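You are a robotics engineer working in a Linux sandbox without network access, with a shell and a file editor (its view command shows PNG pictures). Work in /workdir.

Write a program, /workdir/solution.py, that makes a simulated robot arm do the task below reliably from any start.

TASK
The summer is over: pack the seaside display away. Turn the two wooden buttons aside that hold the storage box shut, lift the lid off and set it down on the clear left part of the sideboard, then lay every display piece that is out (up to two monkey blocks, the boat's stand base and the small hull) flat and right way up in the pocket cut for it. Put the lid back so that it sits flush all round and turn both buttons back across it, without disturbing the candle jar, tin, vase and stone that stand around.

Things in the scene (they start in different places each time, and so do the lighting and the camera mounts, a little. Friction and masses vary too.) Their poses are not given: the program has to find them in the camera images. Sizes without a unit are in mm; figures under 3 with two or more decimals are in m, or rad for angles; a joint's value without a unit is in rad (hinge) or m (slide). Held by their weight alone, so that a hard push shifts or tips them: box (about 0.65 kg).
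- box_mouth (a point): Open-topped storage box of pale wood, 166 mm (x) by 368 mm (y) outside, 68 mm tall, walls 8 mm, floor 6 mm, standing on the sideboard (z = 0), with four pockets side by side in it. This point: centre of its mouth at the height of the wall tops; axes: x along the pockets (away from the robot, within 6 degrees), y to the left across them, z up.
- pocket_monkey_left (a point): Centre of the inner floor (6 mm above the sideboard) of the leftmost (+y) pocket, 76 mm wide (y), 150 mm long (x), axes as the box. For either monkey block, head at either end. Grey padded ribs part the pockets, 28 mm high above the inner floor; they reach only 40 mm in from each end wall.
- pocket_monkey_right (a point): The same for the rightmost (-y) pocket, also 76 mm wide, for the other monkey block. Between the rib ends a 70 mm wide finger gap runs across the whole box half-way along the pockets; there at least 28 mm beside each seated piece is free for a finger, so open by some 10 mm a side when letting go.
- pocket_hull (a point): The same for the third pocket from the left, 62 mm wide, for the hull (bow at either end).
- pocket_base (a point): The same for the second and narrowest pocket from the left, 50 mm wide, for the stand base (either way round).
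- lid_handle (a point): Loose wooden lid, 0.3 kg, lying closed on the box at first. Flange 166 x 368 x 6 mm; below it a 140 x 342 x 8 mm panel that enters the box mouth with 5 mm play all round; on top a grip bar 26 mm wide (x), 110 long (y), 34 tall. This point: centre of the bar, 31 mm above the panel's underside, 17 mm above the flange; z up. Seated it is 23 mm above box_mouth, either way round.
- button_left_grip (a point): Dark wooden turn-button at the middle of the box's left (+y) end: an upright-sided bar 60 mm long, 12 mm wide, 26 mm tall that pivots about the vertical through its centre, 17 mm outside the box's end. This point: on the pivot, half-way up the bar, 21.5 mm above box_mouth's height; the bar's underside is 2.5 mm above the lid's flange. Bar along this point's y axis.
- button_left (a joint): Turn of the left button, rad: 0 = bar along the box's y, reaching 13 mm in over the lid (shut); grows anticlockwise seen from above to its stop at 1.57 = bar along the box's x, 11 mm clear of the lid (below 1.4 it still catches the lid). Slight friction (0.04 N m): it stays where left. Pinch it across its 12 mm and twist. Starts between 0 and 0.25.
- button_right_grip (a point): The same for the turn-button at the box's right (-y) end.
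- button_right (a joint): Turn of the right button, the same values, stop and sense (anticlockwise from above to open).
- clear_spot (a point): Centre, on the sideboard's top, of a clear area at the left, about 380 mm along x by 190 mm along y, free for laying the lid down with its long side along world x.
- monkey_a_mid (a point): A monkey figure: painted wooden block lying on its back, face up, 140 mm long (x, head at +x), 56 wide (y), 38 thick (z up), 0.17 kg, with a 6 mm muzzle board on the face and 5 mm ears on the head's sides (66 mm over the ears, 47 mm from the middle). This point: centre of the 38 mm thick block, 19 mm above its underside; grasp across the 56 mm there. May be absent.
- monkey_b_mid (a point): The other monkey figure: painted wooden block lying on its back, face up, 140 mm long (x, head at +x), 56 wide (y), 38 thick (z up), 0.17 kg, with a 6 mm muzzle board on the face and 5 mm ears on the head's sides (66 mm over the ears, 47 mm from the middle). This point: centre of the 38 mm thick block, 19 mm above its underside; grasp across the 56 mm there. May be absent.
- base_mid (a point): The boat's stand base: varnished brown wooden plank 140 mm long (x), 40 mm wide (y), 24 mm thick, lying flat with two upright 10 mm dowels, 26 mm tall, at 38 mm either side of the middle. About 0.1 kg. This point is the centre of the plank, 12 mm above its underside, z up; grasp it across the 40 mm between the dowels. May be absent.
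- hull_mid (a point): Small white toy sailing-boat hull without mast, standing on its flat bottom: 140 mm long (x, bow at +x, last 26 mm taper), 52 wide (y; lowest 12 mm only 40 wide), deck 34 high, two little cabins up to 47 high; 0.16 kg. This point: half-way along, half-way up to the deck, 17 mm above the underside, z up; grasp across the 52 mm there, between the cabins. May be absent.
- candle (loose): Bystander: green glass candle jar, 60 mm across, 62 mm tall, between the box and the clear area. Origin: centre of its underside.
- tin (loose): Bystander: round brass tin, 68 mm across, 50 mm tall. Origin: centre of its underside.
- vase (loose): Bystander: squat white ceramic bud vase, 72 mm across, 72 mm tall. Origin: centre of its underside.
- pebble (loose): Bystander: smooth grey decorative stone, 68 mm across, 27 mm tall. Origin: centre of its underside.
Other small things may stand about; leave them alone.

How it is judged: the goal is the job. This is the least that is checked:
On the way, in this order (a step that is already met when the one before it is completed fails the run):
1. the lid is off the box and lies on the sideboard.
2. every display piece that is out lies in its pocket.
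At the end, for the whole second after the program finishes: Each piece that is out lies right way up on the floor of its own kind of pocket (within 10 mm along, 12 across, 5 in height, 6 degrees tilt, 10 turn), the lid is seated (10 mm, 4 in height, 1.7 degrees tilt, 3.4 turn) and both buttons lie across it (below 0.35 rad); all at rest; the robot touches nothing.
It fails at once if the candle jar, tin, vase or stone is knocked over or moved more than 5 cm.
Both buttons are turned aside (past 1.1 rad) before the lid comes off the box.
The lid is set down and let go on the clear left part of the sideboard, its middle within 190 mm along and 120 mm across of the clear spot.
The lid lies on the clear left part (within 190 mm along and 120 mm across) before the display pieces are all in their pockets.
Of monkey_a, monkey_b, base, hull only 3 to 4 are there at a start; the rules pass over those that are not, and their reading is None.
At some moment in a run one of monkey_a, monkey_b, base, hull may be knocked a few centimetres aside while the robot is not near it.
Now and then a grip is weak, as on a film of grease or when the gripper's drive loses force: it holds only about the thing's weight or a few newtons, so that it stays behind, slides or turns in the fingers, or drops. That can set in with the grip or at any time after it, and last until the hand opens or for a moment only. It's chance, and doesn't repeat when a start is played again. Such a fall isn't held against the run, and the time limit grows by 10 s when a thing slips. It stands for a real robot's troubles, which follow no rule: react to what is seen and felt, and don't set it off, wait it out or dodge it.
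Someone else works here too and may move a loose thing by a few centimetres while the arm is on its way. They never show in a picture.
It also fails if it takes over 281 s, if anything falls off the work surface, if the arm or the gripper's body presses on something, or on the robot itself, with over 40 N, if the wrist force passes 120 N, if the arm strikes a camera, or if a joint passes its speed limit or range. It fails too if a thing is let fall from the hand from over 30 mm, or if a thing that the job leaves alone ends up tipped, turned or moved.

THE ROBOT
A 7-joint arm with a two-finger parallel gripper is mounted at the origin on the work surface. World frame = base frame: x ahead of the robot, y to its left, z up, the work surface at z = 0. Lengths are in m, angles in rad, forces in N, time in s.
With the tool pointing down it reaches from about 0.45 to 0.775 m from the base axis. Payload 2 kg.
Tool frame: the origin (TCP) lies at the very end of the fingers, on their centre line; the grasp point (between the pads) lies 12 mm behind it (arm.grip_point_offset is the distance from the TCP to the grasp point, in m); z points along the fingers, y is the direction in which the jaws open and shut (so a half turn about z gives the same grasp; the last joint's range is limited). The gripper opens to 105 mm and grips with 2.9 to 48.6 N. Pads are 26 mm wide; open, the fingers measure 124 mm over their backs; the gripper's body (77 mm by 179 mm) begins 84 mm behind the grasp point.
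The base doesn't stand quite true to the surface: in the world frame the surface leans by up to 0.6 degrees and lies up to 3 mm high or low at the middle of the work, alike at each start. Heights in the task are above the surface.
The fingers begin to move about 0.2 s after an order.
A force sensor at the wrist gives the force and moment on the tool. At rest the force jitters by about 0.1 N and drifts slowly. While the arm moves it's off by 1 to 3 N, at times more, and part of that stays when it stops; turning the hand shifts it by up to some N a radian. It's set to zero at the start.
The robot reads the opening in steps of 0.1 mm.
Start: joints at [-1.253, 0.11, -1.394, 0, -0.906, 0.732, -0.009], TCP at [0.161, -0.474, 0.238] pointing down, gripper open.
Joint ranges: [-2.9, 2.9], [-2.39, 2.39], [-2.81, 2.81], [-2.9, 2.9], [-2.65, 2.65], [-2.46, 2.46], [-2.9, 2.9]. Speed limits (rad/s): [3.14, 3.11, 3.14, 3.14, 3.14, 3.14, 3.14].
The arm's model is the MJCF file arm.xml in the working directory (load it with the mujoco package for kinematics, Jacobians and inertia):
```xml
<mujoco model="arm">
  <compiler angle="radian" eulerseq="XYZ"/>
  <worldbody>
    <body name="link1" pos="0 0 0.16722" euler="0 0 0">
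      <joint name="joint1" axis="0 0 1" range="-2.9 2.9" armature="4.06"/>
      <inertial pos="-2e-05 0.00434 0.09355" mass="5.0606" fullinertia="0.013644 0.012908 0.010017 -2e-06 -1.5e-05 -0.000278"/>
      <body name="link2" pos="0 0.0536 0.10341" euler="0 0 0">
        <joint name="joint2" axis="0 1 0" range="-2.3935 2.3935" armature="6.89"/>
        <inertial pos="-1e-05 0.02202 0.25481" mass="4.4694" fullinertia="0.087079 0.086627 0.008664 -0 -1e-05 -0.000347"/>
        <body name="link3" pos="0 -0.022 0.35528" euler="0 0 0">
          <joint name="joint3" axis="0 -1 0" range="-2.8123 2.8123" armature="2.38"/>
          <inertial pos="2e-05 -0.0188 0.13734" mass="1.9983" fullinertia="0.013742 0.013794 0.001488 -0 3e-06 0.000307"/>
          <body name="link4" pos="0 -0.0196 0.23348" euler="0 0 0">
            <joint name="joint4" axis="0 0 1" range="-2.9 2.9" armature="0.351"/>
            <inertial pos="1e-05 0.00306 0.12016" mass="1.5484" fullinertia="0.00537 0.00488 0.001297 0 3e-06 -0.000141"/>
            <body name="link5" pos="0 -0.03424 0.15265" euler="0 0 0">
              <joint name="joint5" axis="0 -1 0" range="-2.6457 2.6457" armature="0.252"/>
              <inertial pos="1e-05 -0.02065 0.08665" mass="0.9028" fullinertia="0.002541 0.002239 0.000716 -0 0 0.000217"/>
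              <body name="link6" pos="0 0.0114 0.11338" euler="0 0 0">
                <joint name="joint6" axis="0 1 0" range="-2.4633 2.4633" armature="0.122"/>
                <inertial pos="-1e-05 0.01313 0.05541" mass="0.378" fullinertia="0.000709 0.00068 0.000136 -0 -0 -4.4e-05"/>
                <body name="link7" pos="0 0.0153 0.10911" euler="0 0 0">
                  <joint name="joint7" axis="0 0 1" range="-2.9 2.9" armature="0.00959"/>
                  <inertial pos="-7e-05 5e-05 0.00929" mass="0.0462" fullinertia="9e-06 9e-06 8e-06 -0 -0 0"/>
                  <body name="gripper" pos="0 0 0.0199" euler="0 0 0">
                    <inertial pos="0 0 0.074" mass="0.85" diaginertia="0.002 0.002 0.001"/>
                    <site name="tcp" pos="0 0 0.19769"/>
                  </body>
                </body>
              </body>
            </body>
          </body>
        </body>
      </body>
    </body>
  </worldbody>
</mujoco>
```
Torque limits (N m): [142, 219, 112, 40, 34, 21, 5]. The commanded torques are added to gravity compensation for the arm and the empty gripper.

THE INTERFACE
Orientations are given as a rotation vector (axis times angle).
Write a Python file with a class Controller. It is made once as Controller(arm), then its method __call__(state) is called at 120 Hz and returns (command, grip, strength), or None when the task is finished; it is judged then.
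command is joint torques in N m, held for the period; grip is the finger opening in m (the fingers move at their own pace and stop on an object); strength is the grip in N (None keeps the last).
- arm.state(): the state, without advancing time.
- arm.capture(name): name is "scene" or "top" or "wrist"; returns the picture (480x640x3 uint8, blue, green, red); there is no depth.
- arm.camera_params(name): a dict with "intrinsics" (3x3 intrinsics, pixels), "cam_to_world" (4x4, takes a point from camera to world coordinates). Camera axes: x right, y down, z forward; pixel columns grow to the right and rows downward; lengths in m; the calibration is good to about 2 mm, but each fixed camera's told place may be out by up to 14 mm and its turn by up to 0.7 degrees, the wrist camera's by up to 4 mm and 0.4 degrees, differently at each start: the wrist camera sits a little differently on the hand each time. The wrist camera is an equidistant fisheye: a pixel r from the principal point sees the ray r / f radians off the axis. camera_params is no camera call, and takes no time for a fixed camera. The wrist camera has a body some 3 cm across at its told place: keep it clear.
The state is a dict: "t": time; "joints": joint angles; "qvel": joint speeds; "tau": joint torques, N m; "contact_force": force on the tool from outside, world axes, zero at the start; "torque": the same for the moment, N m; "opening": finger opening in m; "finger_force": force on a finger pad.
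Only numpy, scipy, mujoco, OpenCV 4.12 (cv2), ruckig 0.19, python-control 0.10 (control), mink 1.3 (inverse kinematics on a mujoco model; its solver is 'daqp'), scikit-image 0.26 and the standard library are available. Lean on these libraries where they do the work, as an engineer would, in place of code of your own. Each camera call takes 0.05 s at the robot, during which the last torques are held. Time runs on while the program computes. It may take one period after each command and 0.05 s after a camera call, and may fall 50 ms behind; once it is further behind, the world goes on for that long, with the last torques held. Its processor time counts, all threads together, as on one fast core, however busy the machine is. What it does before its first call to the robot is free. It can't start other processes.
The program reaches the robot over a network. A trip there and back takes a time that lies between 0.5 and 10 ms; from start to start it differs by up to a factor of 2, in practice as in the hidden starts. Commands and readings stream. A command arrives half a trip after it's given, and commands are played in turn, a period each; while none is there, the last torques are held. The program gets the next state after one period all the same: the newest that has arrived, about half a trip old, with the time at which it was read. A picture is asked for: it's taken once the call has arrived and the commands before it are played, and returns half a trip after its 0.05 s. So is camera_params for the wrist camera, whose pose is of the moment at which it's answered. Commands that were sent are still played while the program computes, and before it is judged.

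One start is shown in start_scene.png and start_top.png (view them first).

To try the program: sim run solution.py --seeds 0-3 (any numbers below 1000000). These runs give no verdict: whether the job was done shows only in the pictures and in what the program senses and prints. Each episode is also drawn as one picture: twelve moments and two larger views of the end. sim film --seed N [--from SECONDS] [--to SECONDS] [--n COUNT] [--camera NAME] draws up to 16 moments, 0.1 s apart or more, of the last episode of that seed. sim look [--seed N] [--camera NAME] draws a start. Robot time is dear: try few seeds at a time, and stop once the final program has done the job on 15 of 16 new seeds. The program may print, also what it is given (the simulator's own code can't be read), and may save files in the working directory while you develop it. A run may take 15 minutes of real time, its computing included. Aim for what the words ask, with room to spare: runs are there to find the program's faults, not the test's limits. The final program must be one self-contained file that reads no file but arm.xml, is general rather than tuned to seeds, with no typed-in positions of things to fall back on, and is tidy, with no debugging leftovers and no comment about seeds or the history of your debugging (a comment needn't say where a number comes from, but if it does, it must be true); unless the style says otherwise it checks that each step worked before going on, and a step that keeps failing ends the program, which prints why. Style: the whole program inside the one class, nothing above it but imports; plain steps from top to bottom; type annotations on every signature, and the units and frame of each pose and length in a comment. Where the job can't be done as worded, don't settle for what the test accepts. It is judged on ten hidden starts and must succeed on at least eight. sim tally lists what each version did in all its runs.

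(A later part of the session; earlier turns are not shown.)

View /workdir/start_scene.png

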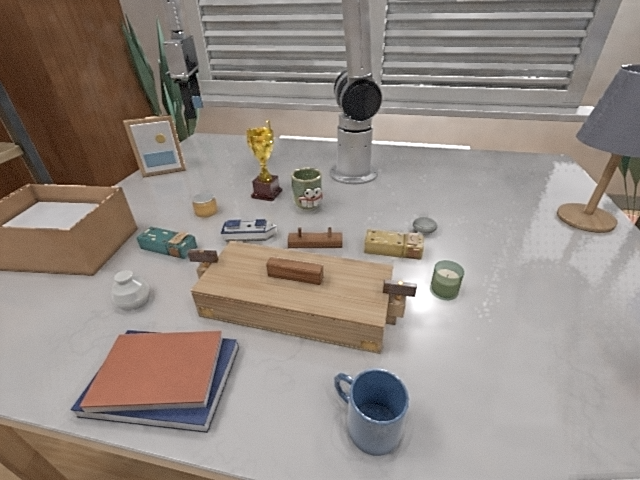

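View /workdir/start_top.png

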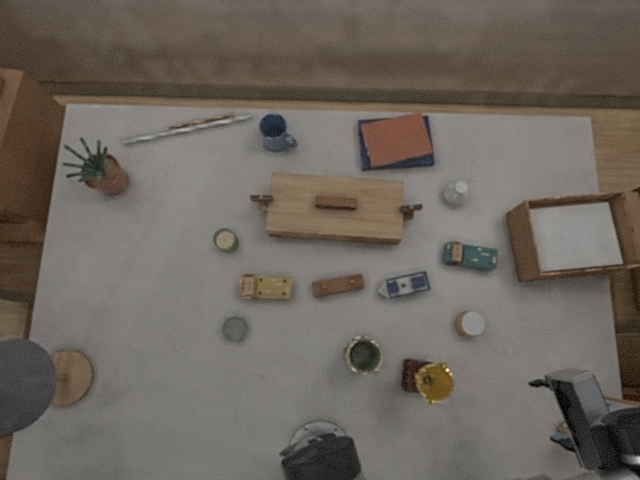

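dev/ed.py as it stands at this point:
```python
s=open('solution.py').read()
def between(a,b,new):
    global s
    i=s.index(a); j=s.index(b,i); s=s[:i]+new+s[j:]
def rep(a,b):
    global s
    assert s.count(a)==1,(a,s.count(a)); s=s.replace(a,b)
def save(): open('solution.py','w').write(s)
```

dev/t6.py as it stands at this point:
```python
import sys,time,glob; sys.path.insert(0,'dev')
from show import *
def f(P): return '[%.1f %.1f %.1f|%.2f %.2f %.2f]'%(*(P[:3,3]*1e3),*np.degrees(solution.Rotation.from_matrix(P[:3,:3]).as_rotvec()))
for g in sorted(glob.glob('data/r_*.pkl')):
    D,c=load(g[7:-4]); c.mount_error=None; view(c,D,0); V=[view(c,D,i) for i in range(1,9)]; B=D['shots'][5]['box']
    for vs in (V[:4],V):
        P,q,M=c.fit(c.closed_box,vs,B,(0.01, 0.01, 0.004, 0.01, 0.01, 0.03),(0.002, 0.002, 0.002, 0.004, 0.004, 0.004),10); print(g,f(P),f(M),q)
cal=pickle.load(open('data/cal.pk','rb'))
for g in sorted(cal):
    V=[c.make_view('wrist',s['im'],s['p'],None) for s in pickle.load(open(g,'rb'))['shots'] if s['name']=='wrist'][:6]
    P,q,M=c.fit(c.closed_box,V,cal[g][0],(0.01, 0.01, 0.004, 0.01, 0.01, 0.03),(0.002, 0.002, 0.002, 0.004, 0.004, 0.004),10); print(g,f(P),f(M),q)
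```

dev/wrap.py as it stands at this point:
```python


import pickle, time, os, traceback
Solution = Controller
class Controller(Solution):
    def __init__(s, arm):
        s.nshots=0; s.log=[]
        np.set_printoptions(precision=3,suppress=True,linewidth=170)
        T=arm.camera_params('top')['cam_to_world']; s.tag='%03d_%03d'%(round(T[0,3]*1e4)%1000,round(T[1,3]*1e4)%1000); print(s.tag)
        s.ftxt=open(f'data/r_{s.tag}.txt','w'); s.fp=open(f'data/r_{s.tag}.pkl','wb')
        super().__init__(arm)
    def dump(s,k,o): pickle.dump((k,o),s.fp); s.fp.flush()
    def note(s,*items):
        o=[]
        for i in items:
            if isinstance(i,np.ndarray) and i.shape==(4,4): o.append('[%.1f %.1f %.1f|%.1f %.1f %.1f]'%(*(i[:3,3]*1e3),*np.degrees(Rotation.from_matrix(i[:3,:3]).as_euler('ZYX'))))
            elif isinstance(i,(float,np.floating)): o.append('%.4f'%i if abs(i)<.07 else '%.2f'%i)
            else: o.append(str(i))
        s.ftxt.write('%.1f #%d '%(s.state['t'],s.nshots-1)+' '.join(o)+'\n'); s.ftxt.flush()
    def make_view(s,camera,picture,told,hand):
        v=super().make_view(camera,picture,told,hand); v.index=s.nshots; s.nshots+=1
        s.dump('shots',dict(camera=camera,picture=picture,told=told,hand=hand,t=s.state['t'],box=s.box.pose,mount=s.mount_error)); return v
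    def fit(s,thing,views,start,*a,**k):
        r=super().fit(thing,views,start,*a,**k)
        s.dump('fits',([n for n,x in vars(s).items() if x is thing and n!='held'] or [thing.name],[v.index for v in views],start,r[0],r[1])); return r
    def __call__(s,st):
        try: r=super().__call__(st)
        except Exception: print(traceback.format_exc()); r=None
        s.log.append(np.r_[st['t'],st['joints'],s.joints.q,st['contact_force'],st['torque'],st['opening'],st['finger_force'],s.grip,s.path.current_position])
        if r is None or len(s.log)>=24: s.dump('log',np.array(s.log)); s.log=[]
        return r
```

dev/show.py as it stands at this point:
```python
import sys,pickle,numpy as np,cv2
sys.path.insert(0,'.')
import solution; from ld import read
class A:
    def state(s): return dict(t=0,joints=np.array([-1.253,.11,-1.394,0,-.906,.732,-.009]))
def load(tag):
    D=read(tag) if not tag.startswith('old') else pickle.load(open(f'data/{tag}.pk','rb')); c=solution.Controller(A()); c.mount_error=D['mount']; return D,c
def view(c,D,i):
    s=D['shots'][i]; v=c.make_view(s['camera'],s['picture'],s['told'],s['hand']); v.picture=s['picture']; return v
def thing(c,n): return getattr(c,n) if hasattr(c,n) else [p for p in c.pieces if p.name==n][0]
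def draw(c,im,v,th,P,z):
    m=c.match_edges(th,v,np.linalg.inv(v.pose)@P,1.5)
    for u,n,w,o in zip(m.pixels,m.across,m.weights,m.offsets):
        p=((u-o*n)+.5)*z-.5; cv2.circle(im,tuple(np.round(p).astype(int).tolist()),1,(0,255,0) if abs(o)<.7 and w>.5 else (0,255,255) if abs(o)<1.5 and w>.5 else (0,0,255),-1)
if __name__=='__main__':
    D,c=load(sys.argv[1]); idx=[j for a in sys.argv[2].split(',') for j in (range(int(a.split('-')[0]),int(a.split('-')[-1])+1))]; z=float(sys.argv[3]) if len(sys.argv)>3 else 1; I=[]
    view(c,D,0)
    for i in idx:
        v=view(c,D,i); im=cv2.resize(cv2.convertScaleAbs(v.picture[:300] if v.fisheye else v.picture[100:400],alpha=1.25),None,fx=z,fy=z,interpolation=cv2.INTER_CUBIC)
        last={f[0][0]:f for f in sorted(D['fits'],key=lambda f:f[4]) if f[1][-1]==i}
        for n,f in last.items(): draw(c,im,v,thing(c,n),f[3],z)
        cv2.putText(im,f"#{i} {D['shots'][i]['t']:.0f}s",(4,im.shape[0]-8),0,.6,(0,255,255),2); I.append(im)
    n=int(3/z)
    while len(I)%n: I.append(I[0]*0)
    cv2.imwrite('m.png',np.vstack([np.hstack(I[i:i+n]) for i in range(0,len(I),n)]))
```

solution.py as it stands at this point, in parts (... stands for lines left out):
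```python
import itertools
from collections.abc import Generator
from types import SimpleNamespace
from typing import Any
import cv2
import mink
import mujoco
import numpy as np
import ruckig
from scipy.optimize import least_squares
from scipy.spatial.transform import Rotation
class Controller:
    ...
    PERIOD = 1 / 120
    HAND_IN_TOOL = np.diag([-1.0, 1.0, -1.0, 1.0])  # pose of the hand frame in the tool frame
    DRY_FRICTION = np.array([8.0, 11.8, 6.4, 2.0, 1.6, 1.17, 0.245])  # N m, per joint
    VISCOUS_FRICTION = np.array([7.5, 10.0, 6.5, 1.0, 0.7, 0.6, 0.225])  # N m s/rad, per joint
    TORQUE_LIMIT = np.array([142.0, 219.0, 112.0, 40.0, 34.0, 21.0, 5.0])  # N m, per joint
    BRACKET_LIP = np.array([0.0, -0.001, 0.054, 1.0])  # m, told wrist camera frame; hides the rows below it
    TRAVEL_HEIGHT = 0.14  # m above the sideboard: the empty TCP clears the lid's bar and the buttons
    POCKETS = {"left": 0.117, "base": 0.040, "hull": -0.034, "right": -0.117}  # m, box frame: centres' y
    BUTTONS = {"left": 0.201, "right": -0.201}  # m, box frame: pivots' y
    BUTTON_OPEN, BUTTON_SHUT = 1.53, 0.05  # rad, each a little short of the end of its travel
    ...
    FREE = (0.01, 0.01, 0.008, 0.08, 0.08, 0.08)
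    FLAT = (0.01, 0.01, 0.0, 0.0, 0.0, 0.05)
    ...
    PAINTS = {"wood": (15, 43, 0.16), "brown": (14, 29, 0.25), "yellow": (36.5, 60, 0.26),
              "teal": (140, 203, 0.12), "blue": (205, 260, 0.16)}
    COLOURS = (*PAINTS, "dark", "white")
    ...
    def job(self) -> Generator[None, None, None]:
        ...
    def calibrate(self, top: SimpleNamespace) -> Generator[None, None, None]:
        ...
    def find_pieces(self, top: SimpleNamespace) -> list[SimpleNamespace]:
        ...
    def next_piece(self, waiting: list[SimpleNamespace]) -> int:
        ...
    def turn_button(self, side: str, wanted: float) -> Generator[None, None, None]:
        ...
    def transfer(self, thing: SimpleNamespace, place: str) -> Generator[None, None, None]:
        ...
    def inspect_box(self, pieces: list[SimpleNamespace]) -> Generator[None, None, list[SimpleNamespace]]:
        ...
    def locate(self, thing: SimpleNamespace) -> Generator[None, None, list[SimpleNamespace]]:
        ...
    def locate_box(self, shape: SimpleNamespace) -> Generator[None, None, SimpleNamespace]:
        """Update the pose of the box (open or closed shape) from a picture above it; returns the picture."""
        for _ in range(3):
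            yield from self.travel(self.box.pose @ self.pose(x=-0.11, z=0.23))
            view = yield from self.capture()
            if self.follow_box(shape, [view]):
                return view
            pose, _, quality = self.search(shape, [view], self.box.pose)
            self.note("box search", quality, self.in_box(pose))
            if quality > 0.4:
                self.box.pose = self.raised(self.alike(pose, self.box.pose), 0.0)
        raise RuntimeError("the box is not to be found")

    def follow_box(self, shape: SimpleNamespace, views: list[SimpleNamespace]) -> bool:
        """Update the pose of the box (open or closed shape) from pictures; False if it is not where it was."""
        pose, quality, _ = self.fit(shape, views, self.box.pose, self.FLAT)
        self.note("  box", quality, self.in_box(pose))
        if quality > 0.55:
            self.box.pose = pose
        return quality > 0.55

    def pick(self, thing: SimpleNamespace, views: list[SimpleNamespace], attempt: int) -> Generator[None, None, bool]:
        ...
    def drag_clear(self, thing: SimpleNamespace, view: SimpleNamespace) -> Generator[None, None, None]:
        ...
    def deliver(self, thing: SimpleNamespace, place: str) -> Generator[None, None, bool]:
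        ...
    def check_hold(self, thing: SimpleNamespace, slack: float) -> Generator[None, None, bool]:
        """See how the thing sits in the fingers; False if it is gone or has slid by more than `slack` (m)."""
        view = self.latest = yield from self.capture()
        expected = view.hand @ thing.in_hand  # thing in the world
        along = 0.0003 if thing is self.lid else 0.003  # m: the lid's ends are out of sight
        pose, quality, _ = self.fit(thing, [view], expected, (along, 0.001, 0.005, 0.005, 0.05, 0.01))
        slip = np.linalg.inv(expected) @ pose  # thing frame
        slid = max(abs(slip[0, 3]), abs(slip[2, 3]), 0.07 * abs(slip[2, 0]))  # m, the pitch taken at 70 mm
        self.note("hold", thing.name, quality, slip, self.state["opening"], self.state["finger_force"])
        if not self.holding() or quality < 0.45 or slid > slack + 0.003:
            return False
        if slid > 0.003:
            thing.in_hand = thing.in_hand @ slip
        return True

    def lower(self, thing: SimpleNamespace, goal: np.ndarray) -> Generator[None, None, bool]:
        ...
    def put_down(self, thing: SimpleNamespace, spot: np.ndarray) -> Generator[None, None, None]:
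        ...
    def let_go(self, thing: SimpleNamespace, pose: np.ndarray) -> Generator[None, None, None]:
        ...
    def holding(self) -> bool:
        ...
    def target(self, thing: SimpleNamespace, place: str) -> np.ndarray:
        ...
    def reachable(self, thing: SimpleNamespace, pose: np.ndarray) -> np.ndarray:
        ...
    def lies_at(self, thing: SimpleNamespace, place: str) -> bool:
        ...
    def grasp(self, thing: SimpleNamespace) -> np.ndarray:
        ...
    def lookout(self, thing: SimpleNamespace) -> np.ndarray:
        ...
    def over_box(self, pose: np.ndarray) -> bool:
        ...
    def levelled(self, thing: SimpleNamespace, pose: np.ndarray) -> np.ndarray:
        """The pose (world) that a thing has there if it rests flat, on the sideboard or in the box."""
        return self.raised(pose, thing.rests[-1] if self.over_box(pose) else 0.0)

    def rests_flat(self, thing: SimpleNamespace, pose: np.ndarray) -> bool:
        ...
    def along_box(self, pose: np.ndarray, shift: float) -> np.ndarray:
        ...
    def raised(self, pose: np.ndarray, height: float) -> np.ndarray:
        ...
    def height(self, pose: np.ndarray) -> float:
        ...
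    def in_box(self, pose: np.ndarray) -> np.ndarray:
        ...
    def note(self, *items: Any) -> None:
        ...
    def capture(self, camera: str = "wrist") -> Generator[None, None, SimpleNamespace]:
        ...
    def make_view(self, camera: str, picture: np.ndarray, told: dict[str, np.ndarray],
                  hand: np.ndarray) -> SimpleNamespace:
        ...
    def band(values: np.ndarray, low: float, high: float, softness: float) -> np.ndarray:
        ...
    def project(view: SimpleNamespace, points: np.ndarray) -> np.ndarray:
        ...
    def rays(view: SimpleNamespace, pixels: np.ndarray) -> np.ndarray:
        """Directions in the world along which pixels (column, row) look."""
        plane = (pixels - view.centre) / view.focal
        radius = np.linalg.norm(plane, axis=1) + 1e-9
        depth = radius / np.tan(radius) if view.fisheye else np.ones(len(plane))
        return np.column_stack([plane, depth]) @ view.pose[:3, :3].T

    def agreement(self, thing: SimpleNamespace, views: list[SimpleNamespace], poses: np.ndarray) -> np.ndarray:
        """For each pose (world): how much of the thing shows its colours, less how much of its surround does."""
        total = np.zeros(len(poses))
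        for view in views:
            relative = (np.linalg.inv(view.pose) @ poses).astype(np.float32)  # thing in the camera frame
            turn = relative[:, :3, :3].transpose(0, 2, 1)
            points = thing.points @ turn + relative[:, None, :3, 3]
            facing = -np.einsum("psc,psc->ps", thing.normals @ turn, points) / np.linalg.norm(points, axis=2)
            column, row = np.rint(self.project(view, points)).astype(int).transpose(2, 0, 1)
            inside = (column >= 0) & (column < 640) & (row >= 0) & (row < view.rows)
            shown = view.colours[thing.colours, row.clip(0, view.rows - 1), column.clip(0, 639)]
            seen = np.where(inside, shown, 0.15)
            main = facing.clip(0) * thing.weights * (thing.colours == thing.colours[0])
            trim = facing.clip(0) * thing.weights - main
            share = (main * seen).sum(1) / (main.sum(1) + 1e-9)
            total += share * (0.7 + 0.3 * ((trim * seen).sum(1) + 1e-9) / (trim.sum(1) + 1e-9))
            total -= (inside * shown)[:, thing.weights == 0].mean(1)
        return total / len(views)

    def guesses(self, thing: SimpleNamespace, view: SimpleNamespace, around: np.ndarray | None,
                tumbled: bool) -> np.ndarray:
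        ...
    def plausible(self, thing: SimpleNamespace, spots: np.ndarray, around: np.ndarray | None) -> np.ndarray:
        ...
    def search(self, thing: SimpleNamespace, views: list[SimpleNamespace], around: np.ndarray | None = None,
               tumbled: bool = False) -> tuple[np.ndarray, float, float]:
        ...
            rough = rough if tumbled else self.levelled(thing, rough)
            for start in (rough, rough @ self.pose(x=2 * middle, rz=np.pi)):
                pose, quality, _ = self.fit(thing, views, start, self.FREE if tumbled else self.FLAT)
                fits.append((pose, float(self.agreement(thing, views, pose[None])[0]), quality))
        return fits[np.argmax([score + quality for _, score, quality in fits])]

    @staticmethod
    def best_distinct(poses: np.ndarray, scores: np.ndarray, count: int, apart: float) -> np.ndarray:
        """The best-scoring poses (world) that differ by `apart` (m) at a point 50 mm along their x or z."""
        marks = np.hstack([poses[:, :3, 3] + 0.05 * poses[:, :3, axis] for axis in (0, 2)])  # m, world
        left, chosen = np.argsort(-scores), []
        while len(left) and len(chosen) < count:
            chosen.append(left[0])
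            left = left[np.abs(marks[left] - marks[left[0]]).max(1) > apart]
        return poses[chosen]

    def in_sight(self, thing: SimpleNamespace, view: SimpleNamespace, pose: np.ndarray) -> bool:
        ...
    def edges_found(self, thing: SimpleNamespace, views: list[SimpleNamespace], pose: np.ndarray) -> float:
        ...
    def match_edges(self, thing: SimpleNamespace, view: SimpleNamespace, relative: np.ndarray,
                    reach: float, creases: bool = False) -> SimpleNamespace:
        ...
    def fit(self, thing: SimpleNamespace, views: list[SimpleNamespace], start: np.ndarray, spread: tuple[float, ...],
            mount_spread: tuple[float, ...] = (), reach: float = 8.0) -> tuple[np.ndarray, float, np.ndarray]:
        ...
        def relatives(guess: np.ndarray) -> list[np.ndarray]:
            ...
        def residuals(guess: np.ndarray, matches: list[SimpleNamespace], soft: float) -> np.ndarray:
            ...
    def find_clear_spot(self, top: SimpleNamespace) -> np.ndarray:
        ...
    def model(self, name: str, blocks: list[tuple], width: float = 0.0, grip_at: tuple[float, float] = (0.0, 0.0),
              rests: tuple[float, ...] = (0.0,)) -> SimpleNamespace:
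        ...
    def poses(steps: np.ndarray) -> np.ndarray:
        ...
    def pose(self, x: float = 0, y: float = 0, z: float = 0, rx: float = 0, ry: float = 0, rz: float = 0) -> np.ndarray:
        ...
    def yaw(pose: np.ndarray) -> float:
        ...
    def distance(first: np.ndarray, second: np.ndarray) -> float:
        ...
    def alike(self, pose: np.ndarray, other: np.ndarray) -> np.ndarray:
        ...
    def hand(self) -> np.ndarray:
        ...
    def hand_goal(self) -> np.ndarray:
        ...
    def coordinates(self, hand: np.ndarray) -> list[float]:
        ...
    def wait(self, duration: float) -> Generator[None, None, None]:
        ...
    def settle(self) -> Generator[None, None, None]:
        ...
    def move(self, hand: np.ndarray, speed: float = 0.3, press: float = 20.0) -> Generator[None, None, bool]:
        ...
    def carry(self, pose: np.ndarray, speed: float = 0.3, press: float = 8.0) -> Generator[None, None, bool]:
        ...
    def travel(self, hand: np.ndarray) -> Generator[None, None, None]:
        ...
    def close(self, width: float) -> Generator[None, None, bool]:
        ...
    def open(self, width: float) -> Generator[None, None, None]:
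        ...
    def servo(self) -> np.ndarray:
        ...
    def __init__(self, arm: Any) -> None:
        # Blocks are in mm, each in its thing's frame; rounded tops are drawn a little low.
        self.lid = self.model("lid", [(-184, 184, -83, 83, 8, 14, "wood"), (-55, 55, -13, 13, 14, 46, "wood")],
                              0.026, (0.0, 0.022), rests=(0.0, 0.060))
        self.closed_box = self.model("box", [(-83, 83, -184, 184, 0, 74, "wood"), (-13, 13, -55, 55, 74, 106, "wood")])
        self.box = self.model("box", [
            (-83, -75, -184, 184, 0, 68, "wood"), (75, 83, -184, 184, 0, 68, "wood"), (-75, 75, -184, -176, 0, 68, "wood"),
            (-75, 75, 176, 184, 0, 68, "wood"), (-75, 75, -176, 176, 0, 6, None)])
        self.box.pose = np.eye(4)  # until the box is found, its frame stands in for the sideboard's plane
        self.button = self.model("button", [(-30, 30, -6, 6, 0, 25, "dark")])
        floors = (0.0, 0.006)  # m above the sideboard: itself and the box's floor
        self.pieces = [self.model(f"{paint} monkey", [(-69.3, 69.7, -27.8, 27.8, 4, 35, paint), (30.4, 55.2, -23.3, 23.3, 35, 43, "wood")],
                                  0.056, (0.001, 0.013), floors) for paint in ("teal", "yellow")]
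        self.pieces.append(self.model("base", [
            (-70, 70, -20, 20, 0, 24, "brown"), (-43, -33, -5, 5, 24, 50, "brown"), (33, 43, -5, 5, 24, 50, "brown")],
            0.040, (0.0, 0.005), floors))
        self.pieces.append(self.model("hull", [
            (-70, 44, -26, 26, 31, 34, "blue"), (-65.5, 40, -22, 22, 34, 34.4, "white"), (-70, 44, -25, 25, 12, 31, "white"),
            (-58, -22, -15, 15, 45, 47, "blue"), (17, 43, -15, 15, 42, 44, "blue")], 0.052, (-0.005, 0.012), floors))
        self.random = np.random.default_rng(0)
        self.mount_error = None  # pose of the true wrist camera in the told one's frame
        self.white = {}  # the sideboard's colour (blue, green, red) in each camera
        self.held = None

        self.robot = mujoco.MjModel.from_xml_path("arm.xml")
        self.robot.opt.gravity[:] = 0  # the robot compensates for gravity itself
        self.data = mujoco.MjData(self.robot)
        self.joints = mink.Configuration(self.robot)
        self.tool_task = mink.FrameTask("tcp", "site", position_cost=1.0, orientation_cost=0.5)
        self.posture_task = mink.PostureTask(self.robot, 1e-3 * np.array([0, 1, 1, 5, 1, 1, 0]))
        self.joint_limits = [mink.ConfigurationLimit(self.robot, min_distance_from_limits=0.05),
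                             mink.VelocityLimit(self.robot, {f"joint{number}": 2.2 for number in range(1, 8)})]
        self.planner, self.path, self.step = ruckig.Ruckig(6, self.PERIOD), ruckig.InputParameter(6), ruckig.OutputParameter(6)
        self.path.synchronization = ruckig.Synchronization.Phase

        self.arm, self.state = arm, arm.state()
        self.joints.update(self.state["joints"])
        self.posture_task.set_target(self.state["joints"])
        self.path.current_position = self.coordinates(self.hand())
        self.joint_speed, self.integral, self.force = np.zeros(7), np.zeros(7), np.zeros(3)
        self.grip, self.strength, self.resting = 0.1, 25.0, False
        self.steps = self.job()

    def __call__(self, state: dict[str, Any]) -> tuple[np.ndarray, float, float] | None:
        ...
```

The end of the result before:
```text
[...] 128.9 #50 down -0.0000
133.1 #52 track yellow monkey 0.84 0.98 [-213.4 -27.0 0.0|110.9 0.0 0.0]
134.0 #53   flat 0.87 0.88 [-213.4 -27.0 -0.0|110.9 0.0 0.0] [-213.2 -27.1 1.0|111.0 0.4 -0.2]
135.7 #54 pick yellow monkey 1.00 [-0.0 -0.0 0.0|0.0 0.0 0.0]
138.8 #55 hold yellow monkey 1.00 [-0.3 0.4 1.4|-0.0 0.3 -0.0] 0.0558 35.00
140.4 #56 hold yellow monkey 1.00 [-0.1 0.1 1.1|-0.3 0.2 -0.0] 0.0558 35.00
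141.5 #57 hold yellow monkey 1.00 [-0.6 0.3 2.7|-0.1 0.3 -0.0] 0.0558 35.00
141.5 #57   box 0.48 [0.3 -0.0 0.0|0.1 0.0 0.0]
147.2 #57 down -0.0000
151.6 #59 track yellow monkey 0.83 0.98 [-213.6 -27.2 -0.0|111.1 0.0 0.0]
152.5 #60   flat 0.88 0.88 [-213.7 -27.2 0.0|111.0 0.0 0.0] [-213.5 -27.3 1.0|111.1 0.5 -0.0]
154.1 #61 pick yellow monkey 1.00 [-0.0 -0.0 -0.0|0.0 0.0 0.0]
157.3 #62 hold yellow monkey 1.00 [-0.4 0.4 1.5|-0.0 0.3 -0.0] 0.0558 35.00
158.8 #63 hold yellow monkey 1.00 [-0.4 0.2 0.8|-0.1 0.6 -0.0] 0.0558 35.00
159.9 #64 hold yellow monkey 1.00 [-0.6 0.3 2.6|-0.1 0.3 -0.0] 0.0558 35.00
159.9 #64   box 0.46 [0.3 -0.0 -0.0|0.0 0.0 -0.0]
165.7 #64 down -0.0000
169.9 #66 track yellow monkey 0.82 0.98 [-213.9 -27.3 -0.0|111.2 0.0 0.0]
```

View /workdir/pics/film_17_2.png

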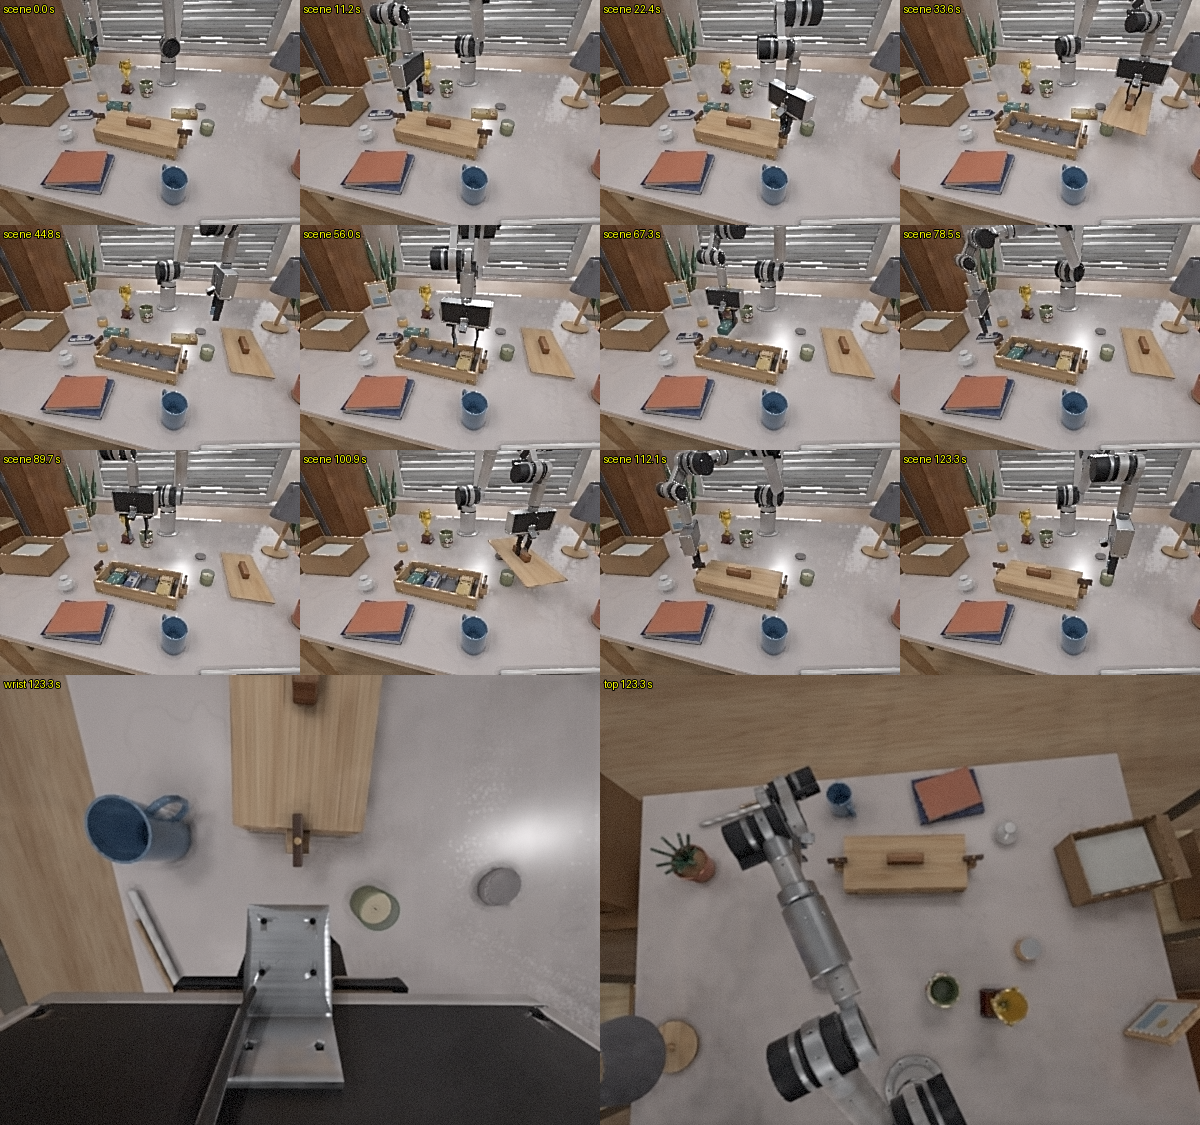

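```bash
cd /workdir; sed -i "s/picture=picture,told/picture=picture[:256] if camera=='wrist' else picture,told/; s/    def dump(s,k,o): pickle.dump((k,o),s.fp); s.fp.flush()/    def dump(s,k,o):\n        if s.fp.tell()<6e7: pickle.dump((k,o),s.fp); s.fp.flush()/" dev/wrap.py
sed -i "s/v.picture\[:300\] if v.fisheye else v.picture\[100:400\]/v.picture[:256] if v.fisheye else v.picture[100:356]/; s/    view(c,D,0)$/    view(c,D,0); view(c,D,1)/" dev/show.py
cat > dev/t11.py <<'E'
import sys,time,glob; sys.path.insert(0,'dev')
from show import *
W=[(-83, -75, -184, 184, 0, 68, "wood"), (75, 83, -184, 184, 0, 68, "wood"), (-75, 75, -184, -176, 0, 68, "wood"),(-75, 75, 176, 184, 0, 68, "wood")]
ribs=[(x,x+40,a,b,0,34,None) for x in (-75,35) for a,b in ((155,176),(65,79),(-3,15),(-79,-65),(-176,-155))]
res={}
for g in sorted(glob.glob('data/r_*.pkl')):
    D,c=load(g[7:-4]); view(c,D,0); view(c,D,1)
    M={}
    M['walls']=c.model('box',W); M['walls'].edges=M['walls'].edges[M['walls'].edges[:,0,2]>.067]
    for z in (6,8):
        m=c.model('box',W+[(-75,75,-176,176,0,z,None)]); m.blocks=c.model('b',W+[(-75,75,-176,176,0,z,None)]+ribs).blocks; M['occl%d'%z]=m
    M['ribs']=c.model('box',W+[(-75,75,-176,176,0,7,None)]+ribs)
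    M['outer']=c.model('box',[(-83,83,-184,184,0,68,'wood')])
    seen=set()
    for f in D['fits']:
        if f[0][0]=='box' and len(f[1])==1 and f[1][0] not in seen:
            i=f[1][0]; seen.add(i); v=view(c,D,i); B=f[3]
            for n,m in M.items():
                o=[]
                for d in ((0,0),(.003,.003),(-.003,-.003),(0,.025),(0,-.025),(.02,0)):
                    P,q,_=c.fit(m,[v],B@c.pose(*d),c.FLAT); o.append((q,np.abs((np.linalg.inv(B)@P)[:2,3]).max()*1e3))
                res.setdefault(n,[]).append(o)
np.set_printoptions(precision=2,suppress=True,linewidth=200)
for n,r in res.items():
    r=np.array(r); print(n,'q',np.sort(r[:,0,0])[[0,1,5,10,-1]],'err',r[:,:3,1].max(0),'wrong q',np.sort(r[:,3:,0][r[:,3:,1]>3])[-6:])
E
python dev/t11.py
```

```text
walls q [0.97 0.98 0.99 0.99 1.  ] err [0.56 0.56 8.89] wrong q [0.95 0.95 0.95 0.95 0.96 0.99]
occl6 q [0.71 0.71 0.76 0.9  1.  ] err [0.14 0.15 2.42] wrong q [0.71 0.71 0.74 0.75 0.8  0.88]
occl8 q [0.73 0.74 0.78 0.91 1.  ] err [0.35 0.35 2.84] wrong q [0.72 0.72 0.72 0.75 0.82 0.88]
ribs q [0.71 0.72 0.75 0.85 0.99] err [0.26 0.27 0.26] wrong q [0.62 0.63 0.63 0.63 0.63 0.66]
outer q [0.98 0.99 0.99 0.99 1.  ] err [0.56 7.81 8.87] wrong q [0.89 0.89 0.89 0.9  0.91 0.92]
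```

```bash
cd /workdir; cat > dev/edit9.py <<'E'
from ed import *
between('        self.box = self.model("box", [\n','        self.box.pose = np.eye(4)','''        walls = [(-83, -75, -184, 184, 0, 68, "wood"), (75, 83, -184, 184, 0, 68, "wood"),
                 (-75, 75, -184, -176, 0, 68, "wood"), (-75, 75, 176, 184, 0, 68, "wood")]
        ribs = [(x, x + 40, *across, 0, 34, None) for x in (-75, 35)
                for across in ((155, 176), (65, 79), (-3, 15), (-79, -65), (-176, -155))]
        self.box = self.model("box", [*walls, *ribs, (-75, 75, -176, 176, 0, 7, None)])
''')
rep("poses: np.ndarray) -> np.ndarray:\n        \"\"\"For each pose","poses: np.ndarray,\n                  unseen: float = 0.15) -> np.ndarray:\n        \"\"\"For each pose")
rep("np.where(inside, shown, 0.15)","np.where(inside, shown, unseen)")
between('''        self.note("  box", quality''','    def pick(','''        score = self.agreement(shape, views, pose[None], unseen=1.0)[0]
        self.note("  box", quality, score, self.in_box(pose))
        if quality > 0.55 and score > 0.55:
            self.box.pose = pose
        return quality > 0.55 and score > 0.55

''')
between("            if self.follow_box(shape, [view]):","        raise RuntimeError(\"the box is not to be found",'''            pose, score, quality = self.search(shape, [view], self.box.pose)
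            self.note("box search", score, quality, self.in_box(pose))
            if score > 0.3:
                self.box.pose = self.alike(pose, self.box.pose)
            if score > 0.5 and quality > 0.6:
                return view
''')
rep("        return self.raised(pose, thing.rests[-1] if self.over_box(pose) else 0.0)","        return self.raised(pose, thing.rests[-1] if self.over_box(pose) else 0.0)")
rep("slid = max(abs(slip[0, 3]), abs(slip[2, 3]), 0.07 * abs(slip[2, 0]))","slid = max(abs(slip[0, 3]), -slip[2, 3], slip[2, 3] - 0.002, 0.07 * abs(slip[2, 0]))")
save()
E
python dev/edit9.py; cat solution.py dev/wrap.py > dev/run.py; mv data/r_* data/old; sim run dev/run.py --seeds 3-8; cat > dev/sum.py <<'E'
import sys,re,glob
for f in (sorted(glob.glob('data/r_*.txt')) if len(sys.argv)<2 else [f'data/r_{a}.txt' for a in sys.argv[1:]]):
    print('==',f); L=open(f).read().splitlines()
    for k,l in enumerate(L):
        w=l.split()[2:]; n=[float(x) for x in re.findall(r'-?\d+\.\d+',' '.join(w))]
        if w[0]=='closed' and n[1]>20: continue
        if w[0]=='box' and w[1]!='search' and n[0]>.7 and n[1]>.62 and max(map(abs,n[2:4]))<2: continue
        if w[0]=='STOP' and k+1<len(L) and 'down' in L[k+1]: continue
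        if w[0]=='down' and abs(n[0])<.0015: continue
        if w[0]=='hold' and n[0]>.8 and abs(n[1])<1.5 and -2<n[3]<3.5 and abs(n[5])<1.5 and n[-1]>34: continue
        if w[0]=='pick' and n[0]>.8 and abs(n[1])<1: continue
        if w[0]=='track' and n[0]>.7 and n[1]>.8: continue
        if w[0]=='flat' and n[0]>.8 and n[0]>n[1]-.05: continue
        if w[0]=='button' and n[0]>.8 and k<len(L)-3 and (n[4]<15 or n[4]>84): continue
        if w[0]=='inspect' and n[0]>.8 and abs(n[1])<2: continue
        if w[0] in('teal','yellow','base','hull') and not .8<n[0]+n[1]<1.45: continue
        print(l)
E
python dev/sum.py
```

```text
seed 3: ran (142.55 s, 4.42 s of it while the program computed)
  peaks (forces smoothed over 0.04 s; joint_speed as a share of its limit): {'wrist_N': 8.97, 'joint_speed': 0.58}; upsets: ['monkey_a was moved 25 mm at 6.8 s', 'hull knocked at 34.5 s']
  printed:
    981_084
    done at 141 s
seed 4: ran (122.21 s, 3.3 s of it while the program computed)
  peaks (forces smoothed over 0.04 s; joint_speed as a share of its limit): {'wrist_N': 8.84, 'joint_speed': 0.6}
  printed:
    702_973
    done at 121 s
seed 5: ran (149.36 s, 3.97 s of it while the program computed)
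  peaks (forces smoothed over 0.04 s; joint_speed as a share of its limit): {'wrist_N': 11.72, 'joint_speed': 0.55}; upsets: ['hull knocked at 57.9 s']
  printed:
    816_208
    done at 148 s
seed 6: ran (124.77 s, 2.94 s of it while the program computed)
  peaks (forces smoothed over 0.04 s; joint_speed as a share of its limit): {'wrist_N': 9.31, 'joint_speed': 0.57}; upsets: ['monkey_a knocked at 20.4 s']
  printed:
    052_968
    done at 123 s
seed 7: ran (138.94 s, 3.32 s of it while the program computed)
  peaks (forces smoothed over 0.04 s; joint_speed as a share of its limit): {'wrist_N': 9.49, 'joint_speed': 0.57}; upsets: ['monkey_b knocked at 31.2 s']
  printed:
    623_979
    done at 138 s
seed 8: ran (124.37 s, 3.49 s of it while the program computed)
  peaks (forces smoothed over 0.04 s; joint_speed as a share of its limit): {'wrist_N': 8.07, 'joint_speed': 0.58}; upsets: ['hull knocked at 16.1 s', 'monkey_b was moved 16 mm at 32.2 s']
  printed:
    034_136
    done at 123 s
seed 3 drawn, picture: /workdir/pics/film_23_3.png
seed 4 drawn, picture: /workdir/pics/film_23_4.png
seed 5 drawn, picture: /workdir/pics/film_23_5.png
seed 6 drawn, picture: /workdir/pics/film_23_6.png
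seed 7 drawn, picture: /workdir/pics/film_23_7.png
seed 8 drawn, picture: /workdir/pics/film_23_8.png
6 run
== data/r_034_136.txt
9.0 #4 calibration 0.61 0.89 [1.4 -0.9 0.4|-0.2 -0.1 0.0] [646.6 4.3 -2.2|3.3 0.1 -0.2] [649.5 -4.3 0.0|3.0 0.0 0.0]
9.0 #4 clear 0.44 0.45 0.0550
43.3 #16 track yellow monkey 0.61 0.64 [-197.5 161.5 0.0|90.0 0.0 0.0]
43.3 #16 search yellow monkey 0.86 0.99 [-197.4 175.5 0.0|89.9 0.0 0.0]
59.4 #24 track base 0.67 1.00 [-208.7 -19.3 -0.0|-109.1 0.0 0.0]
66.7 #28 hold base 0.95 [-4.3 -0.2 -1.0|-0.0 -0.5 0.0] 0.0398 35.00
73.4 #31   flat 0.86 0.91 [-5.2 39.9 6.0|-180.0 0.0 0.0] [-5.3 40.3 6.9|179.9 0.5 -1.2]
75.6 #32 track hull 0.35 0.22 [-230.2 -210.3 0.0|71.1 0.0 0.0]
75.6 #32 search hull 0.96 1.00 [-212.7 -147.0 0.0|70.8 0.0 0.0]
92.1 #41 box search 0.87 0.96 [-0.1 -0.0 -0.0|0.0 0.0 0.0]
92.1 #41 inspect base 0.96 [-3.0 40.2 6.0|179.9 0.0 0.0]
109.9 #49   box 0.68 0.96 [-0.3 0.1 -0.0|0.1 0.0 -0.0]
123.0 #52 button left 0.91 [-0.7 0.5 0.0|3.4 0.0 0.0]
== data/r_052_968.txt
8.9 #4 calibration 0.64 0.86 [-1.3 -0.0 1.6|0.2 0.1 0.1] [651.0 -34.5 -1.2|-1.5 -0.1 -0.1] [647.8 -36.6 0.0|-0.8 0.0 0.0]
8.9 #4 clear 0.44 0.45 0.0550
16.3 #6   box 0.65 0.96 [0.5 -0.2 0.0|-0.1 0.0 -0.0]
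24.1 #8   box 0.70 0.97 [0.2 0.2 0.0|0.0 0.0 -0.0]
43.1 #16 track teal monkey -0.11 0.12 [-229.5 195.7 0.0|115.2 0.0 0.0]
43.1 #16 search teal monkey 0.79 0.99 [-213.0 253.6 0.0|108.5 0.0 0.0]
85.7 #38 hold base 1.00 [-2.4 0.0 -0.6|-0.0 -0.5 -0.0] 0.0398 34.99
91.3 #40   flat 0.92 0.98 [0.0 40.1 6.0|179.8 0.0 0.0] [-0.6 40.9 4.6|-179.9 -2.1 -1.9]
92.3 #41 box search 0.89 0.93 [-0.0 -0.0 0.0|-0.0 0.0 0.0]
110.4 #49   box 0.52 0.96 [-0.0 -0.6 0.0|0.1 0.0 0.0]
123.5 #52 button left 0.97 [-1.4 0.5 -0.0|2.8 0.0 0.0]
== data/r_623_979.txt
9.0 #4 calibration 0.61 0.90 [1.5 0.6 0.1|0.3 -0.1 0.2] [652.7 -1.2 -1.6|-3.1 -0.1 -0.1] [651.0 -1.8 0.0|-2.8 0.0 0.0]
9.0 #4 clear 0.44 0.45 0.0550
43.2 #16 track yellow monkey -0.18 0.24 [-224.6 144.8 -0.0|104.9 0.0 0.0]
43.2 #16 search yellow monkey 0.84 0.98 [-276.8 120.0 0.0|104.8 0.0 0.0]
81.1 #35 hold hull 0.88 [0.1 0.0 2.6|0.1 -0.2 -0.0] 0.0518 29.12
82.8 #36 hold hull 0.88 [0.1 0.0 3.0|0.0 -0.2 0.0] 0.0518 29.12
83.9 #37 hold hull 0.86 [-0.3 0.0 2.7|0.0 0.3 0.0] 0.0518 29.12
107.1 #48 box search 0.86 0.94 [-0.0 -0.0 -0.0|0.0 0.0 0.0]
137.6 #59 button left 0.88 [-0.2 0.1 0.0|2.8 0.0 0.0]
== data/r_702_973.txt
9.4 #4 calibration 0.61 0.84 [0.6 1.8 -3.0|0.3 -0.0 0.0] [659.0 -24.4 -2.3|-4.8 0.1 -0.2] [646.0 -23.9 0.0|-5.2 0.0 0.0]
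9.4 #4 clear 0.45 0.44 0.0550
36.7 #13 down 0.0020
54.7 #21 down 0.0033
77.8 #34 pick hull 0.78 [-0.1 0.0 0.0|-0.0 0.0 0.0]
90.3 #40 box search 0.85 0.92 [-0.0 -0.0 -0.0|-0.0 0.0 0.0]
120.9 #51 button left 0.90 [0.0 -0.3 -0.0|2.6 0.0 0.0]
== data/r_816_208.txt
9.6 #4 calibration 0.61 0.85 [-0.8 3.0 -2.1|-0.0 -0.0 -0.1] [656.1 -6.7 -1.4|-2.6 0.1 -0.1] [652.6 -8.3 0.0|-2.9 0.0 0.0]
9.6 #4 clear 0.49 0.44 0.0500
24.9 #8   box 0.63 0.97 [-0.0 0.2 -0.0|0.1 0.0 0.0]
68.4 #29 hold base 0.98 [-2.0 0.1 -0.5|-0.1 -0.4 0.0] 0.0398 35.00
74.0 #31   flat 0.77 0.93 [1.0 40.4 6.0|180.0 0.0 0.0] [1.9 39.7 8.1|179.8 1.5 1.1]
75.7 #32 track hull -0.15 0.28 [-203.5 -228.6 0.0|109.5 0.0 0.0]
75.7 #32 search hull 0.96 0.95 [-188.9 -266.0 -0.0|105.2 0.0 0.0]
101.3 #45 hold yellow monkey 1.00 [-0.6 0.2 3.7|-0.1 0.6 -0.0] 0.0558 35.00
107.8 #48 box search 0.84 0.91 [-0.2 -0.1 -0.0|0.0 0.0 -0.0]
116.0 #51 STOP [-0.078 -0.098  0.02 ] True
142.4 #61   box 0.58 0.97 [-0.1 -0.4 0.0|-0.1 0.0 0.0]
148.1 #62 button left 1.00 [-0.2 0.0 0.0|3.2 0.0 0.0]
== data/r_981_084.txt
9.4 #4 calibration 0.61 0.88 [-0.0 -0.1 1.0|0.1 0.1 0.0] [641.9 -40.9 -1.6|0.9 0.0 -0.1] [644.4 -49.8 0.0|1.0 0.0 0.0]
9.4 #4 clear 0.44 0.45 0.0550
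43.9 #16 track teal monkey 0.48 0.52 [-216.9 201.5 -0.0|92.3 0.0 0.0]
43.9 #16 search teal monkey 0.85 0.99 [-217.9 226.2 -0.0|92.3 0.0 0.0]
92.7 #40 track hull -0.14 0.0612 [-91.7 -355.6 0.0|92.9 0.0 0.0]
92.7 #40 search hull 0.75 1.00 [-132.4 -292.1 0.0|93.7 0.0 0.0]
109.3 #49 box search 0.87 0.93 [-0.1 -0.0 0.0|0.0 0.0 -0.0]
141.2 #60 button left 0.91 [-0.7 0.1 0.0|2.9 0.0 0.0]
```

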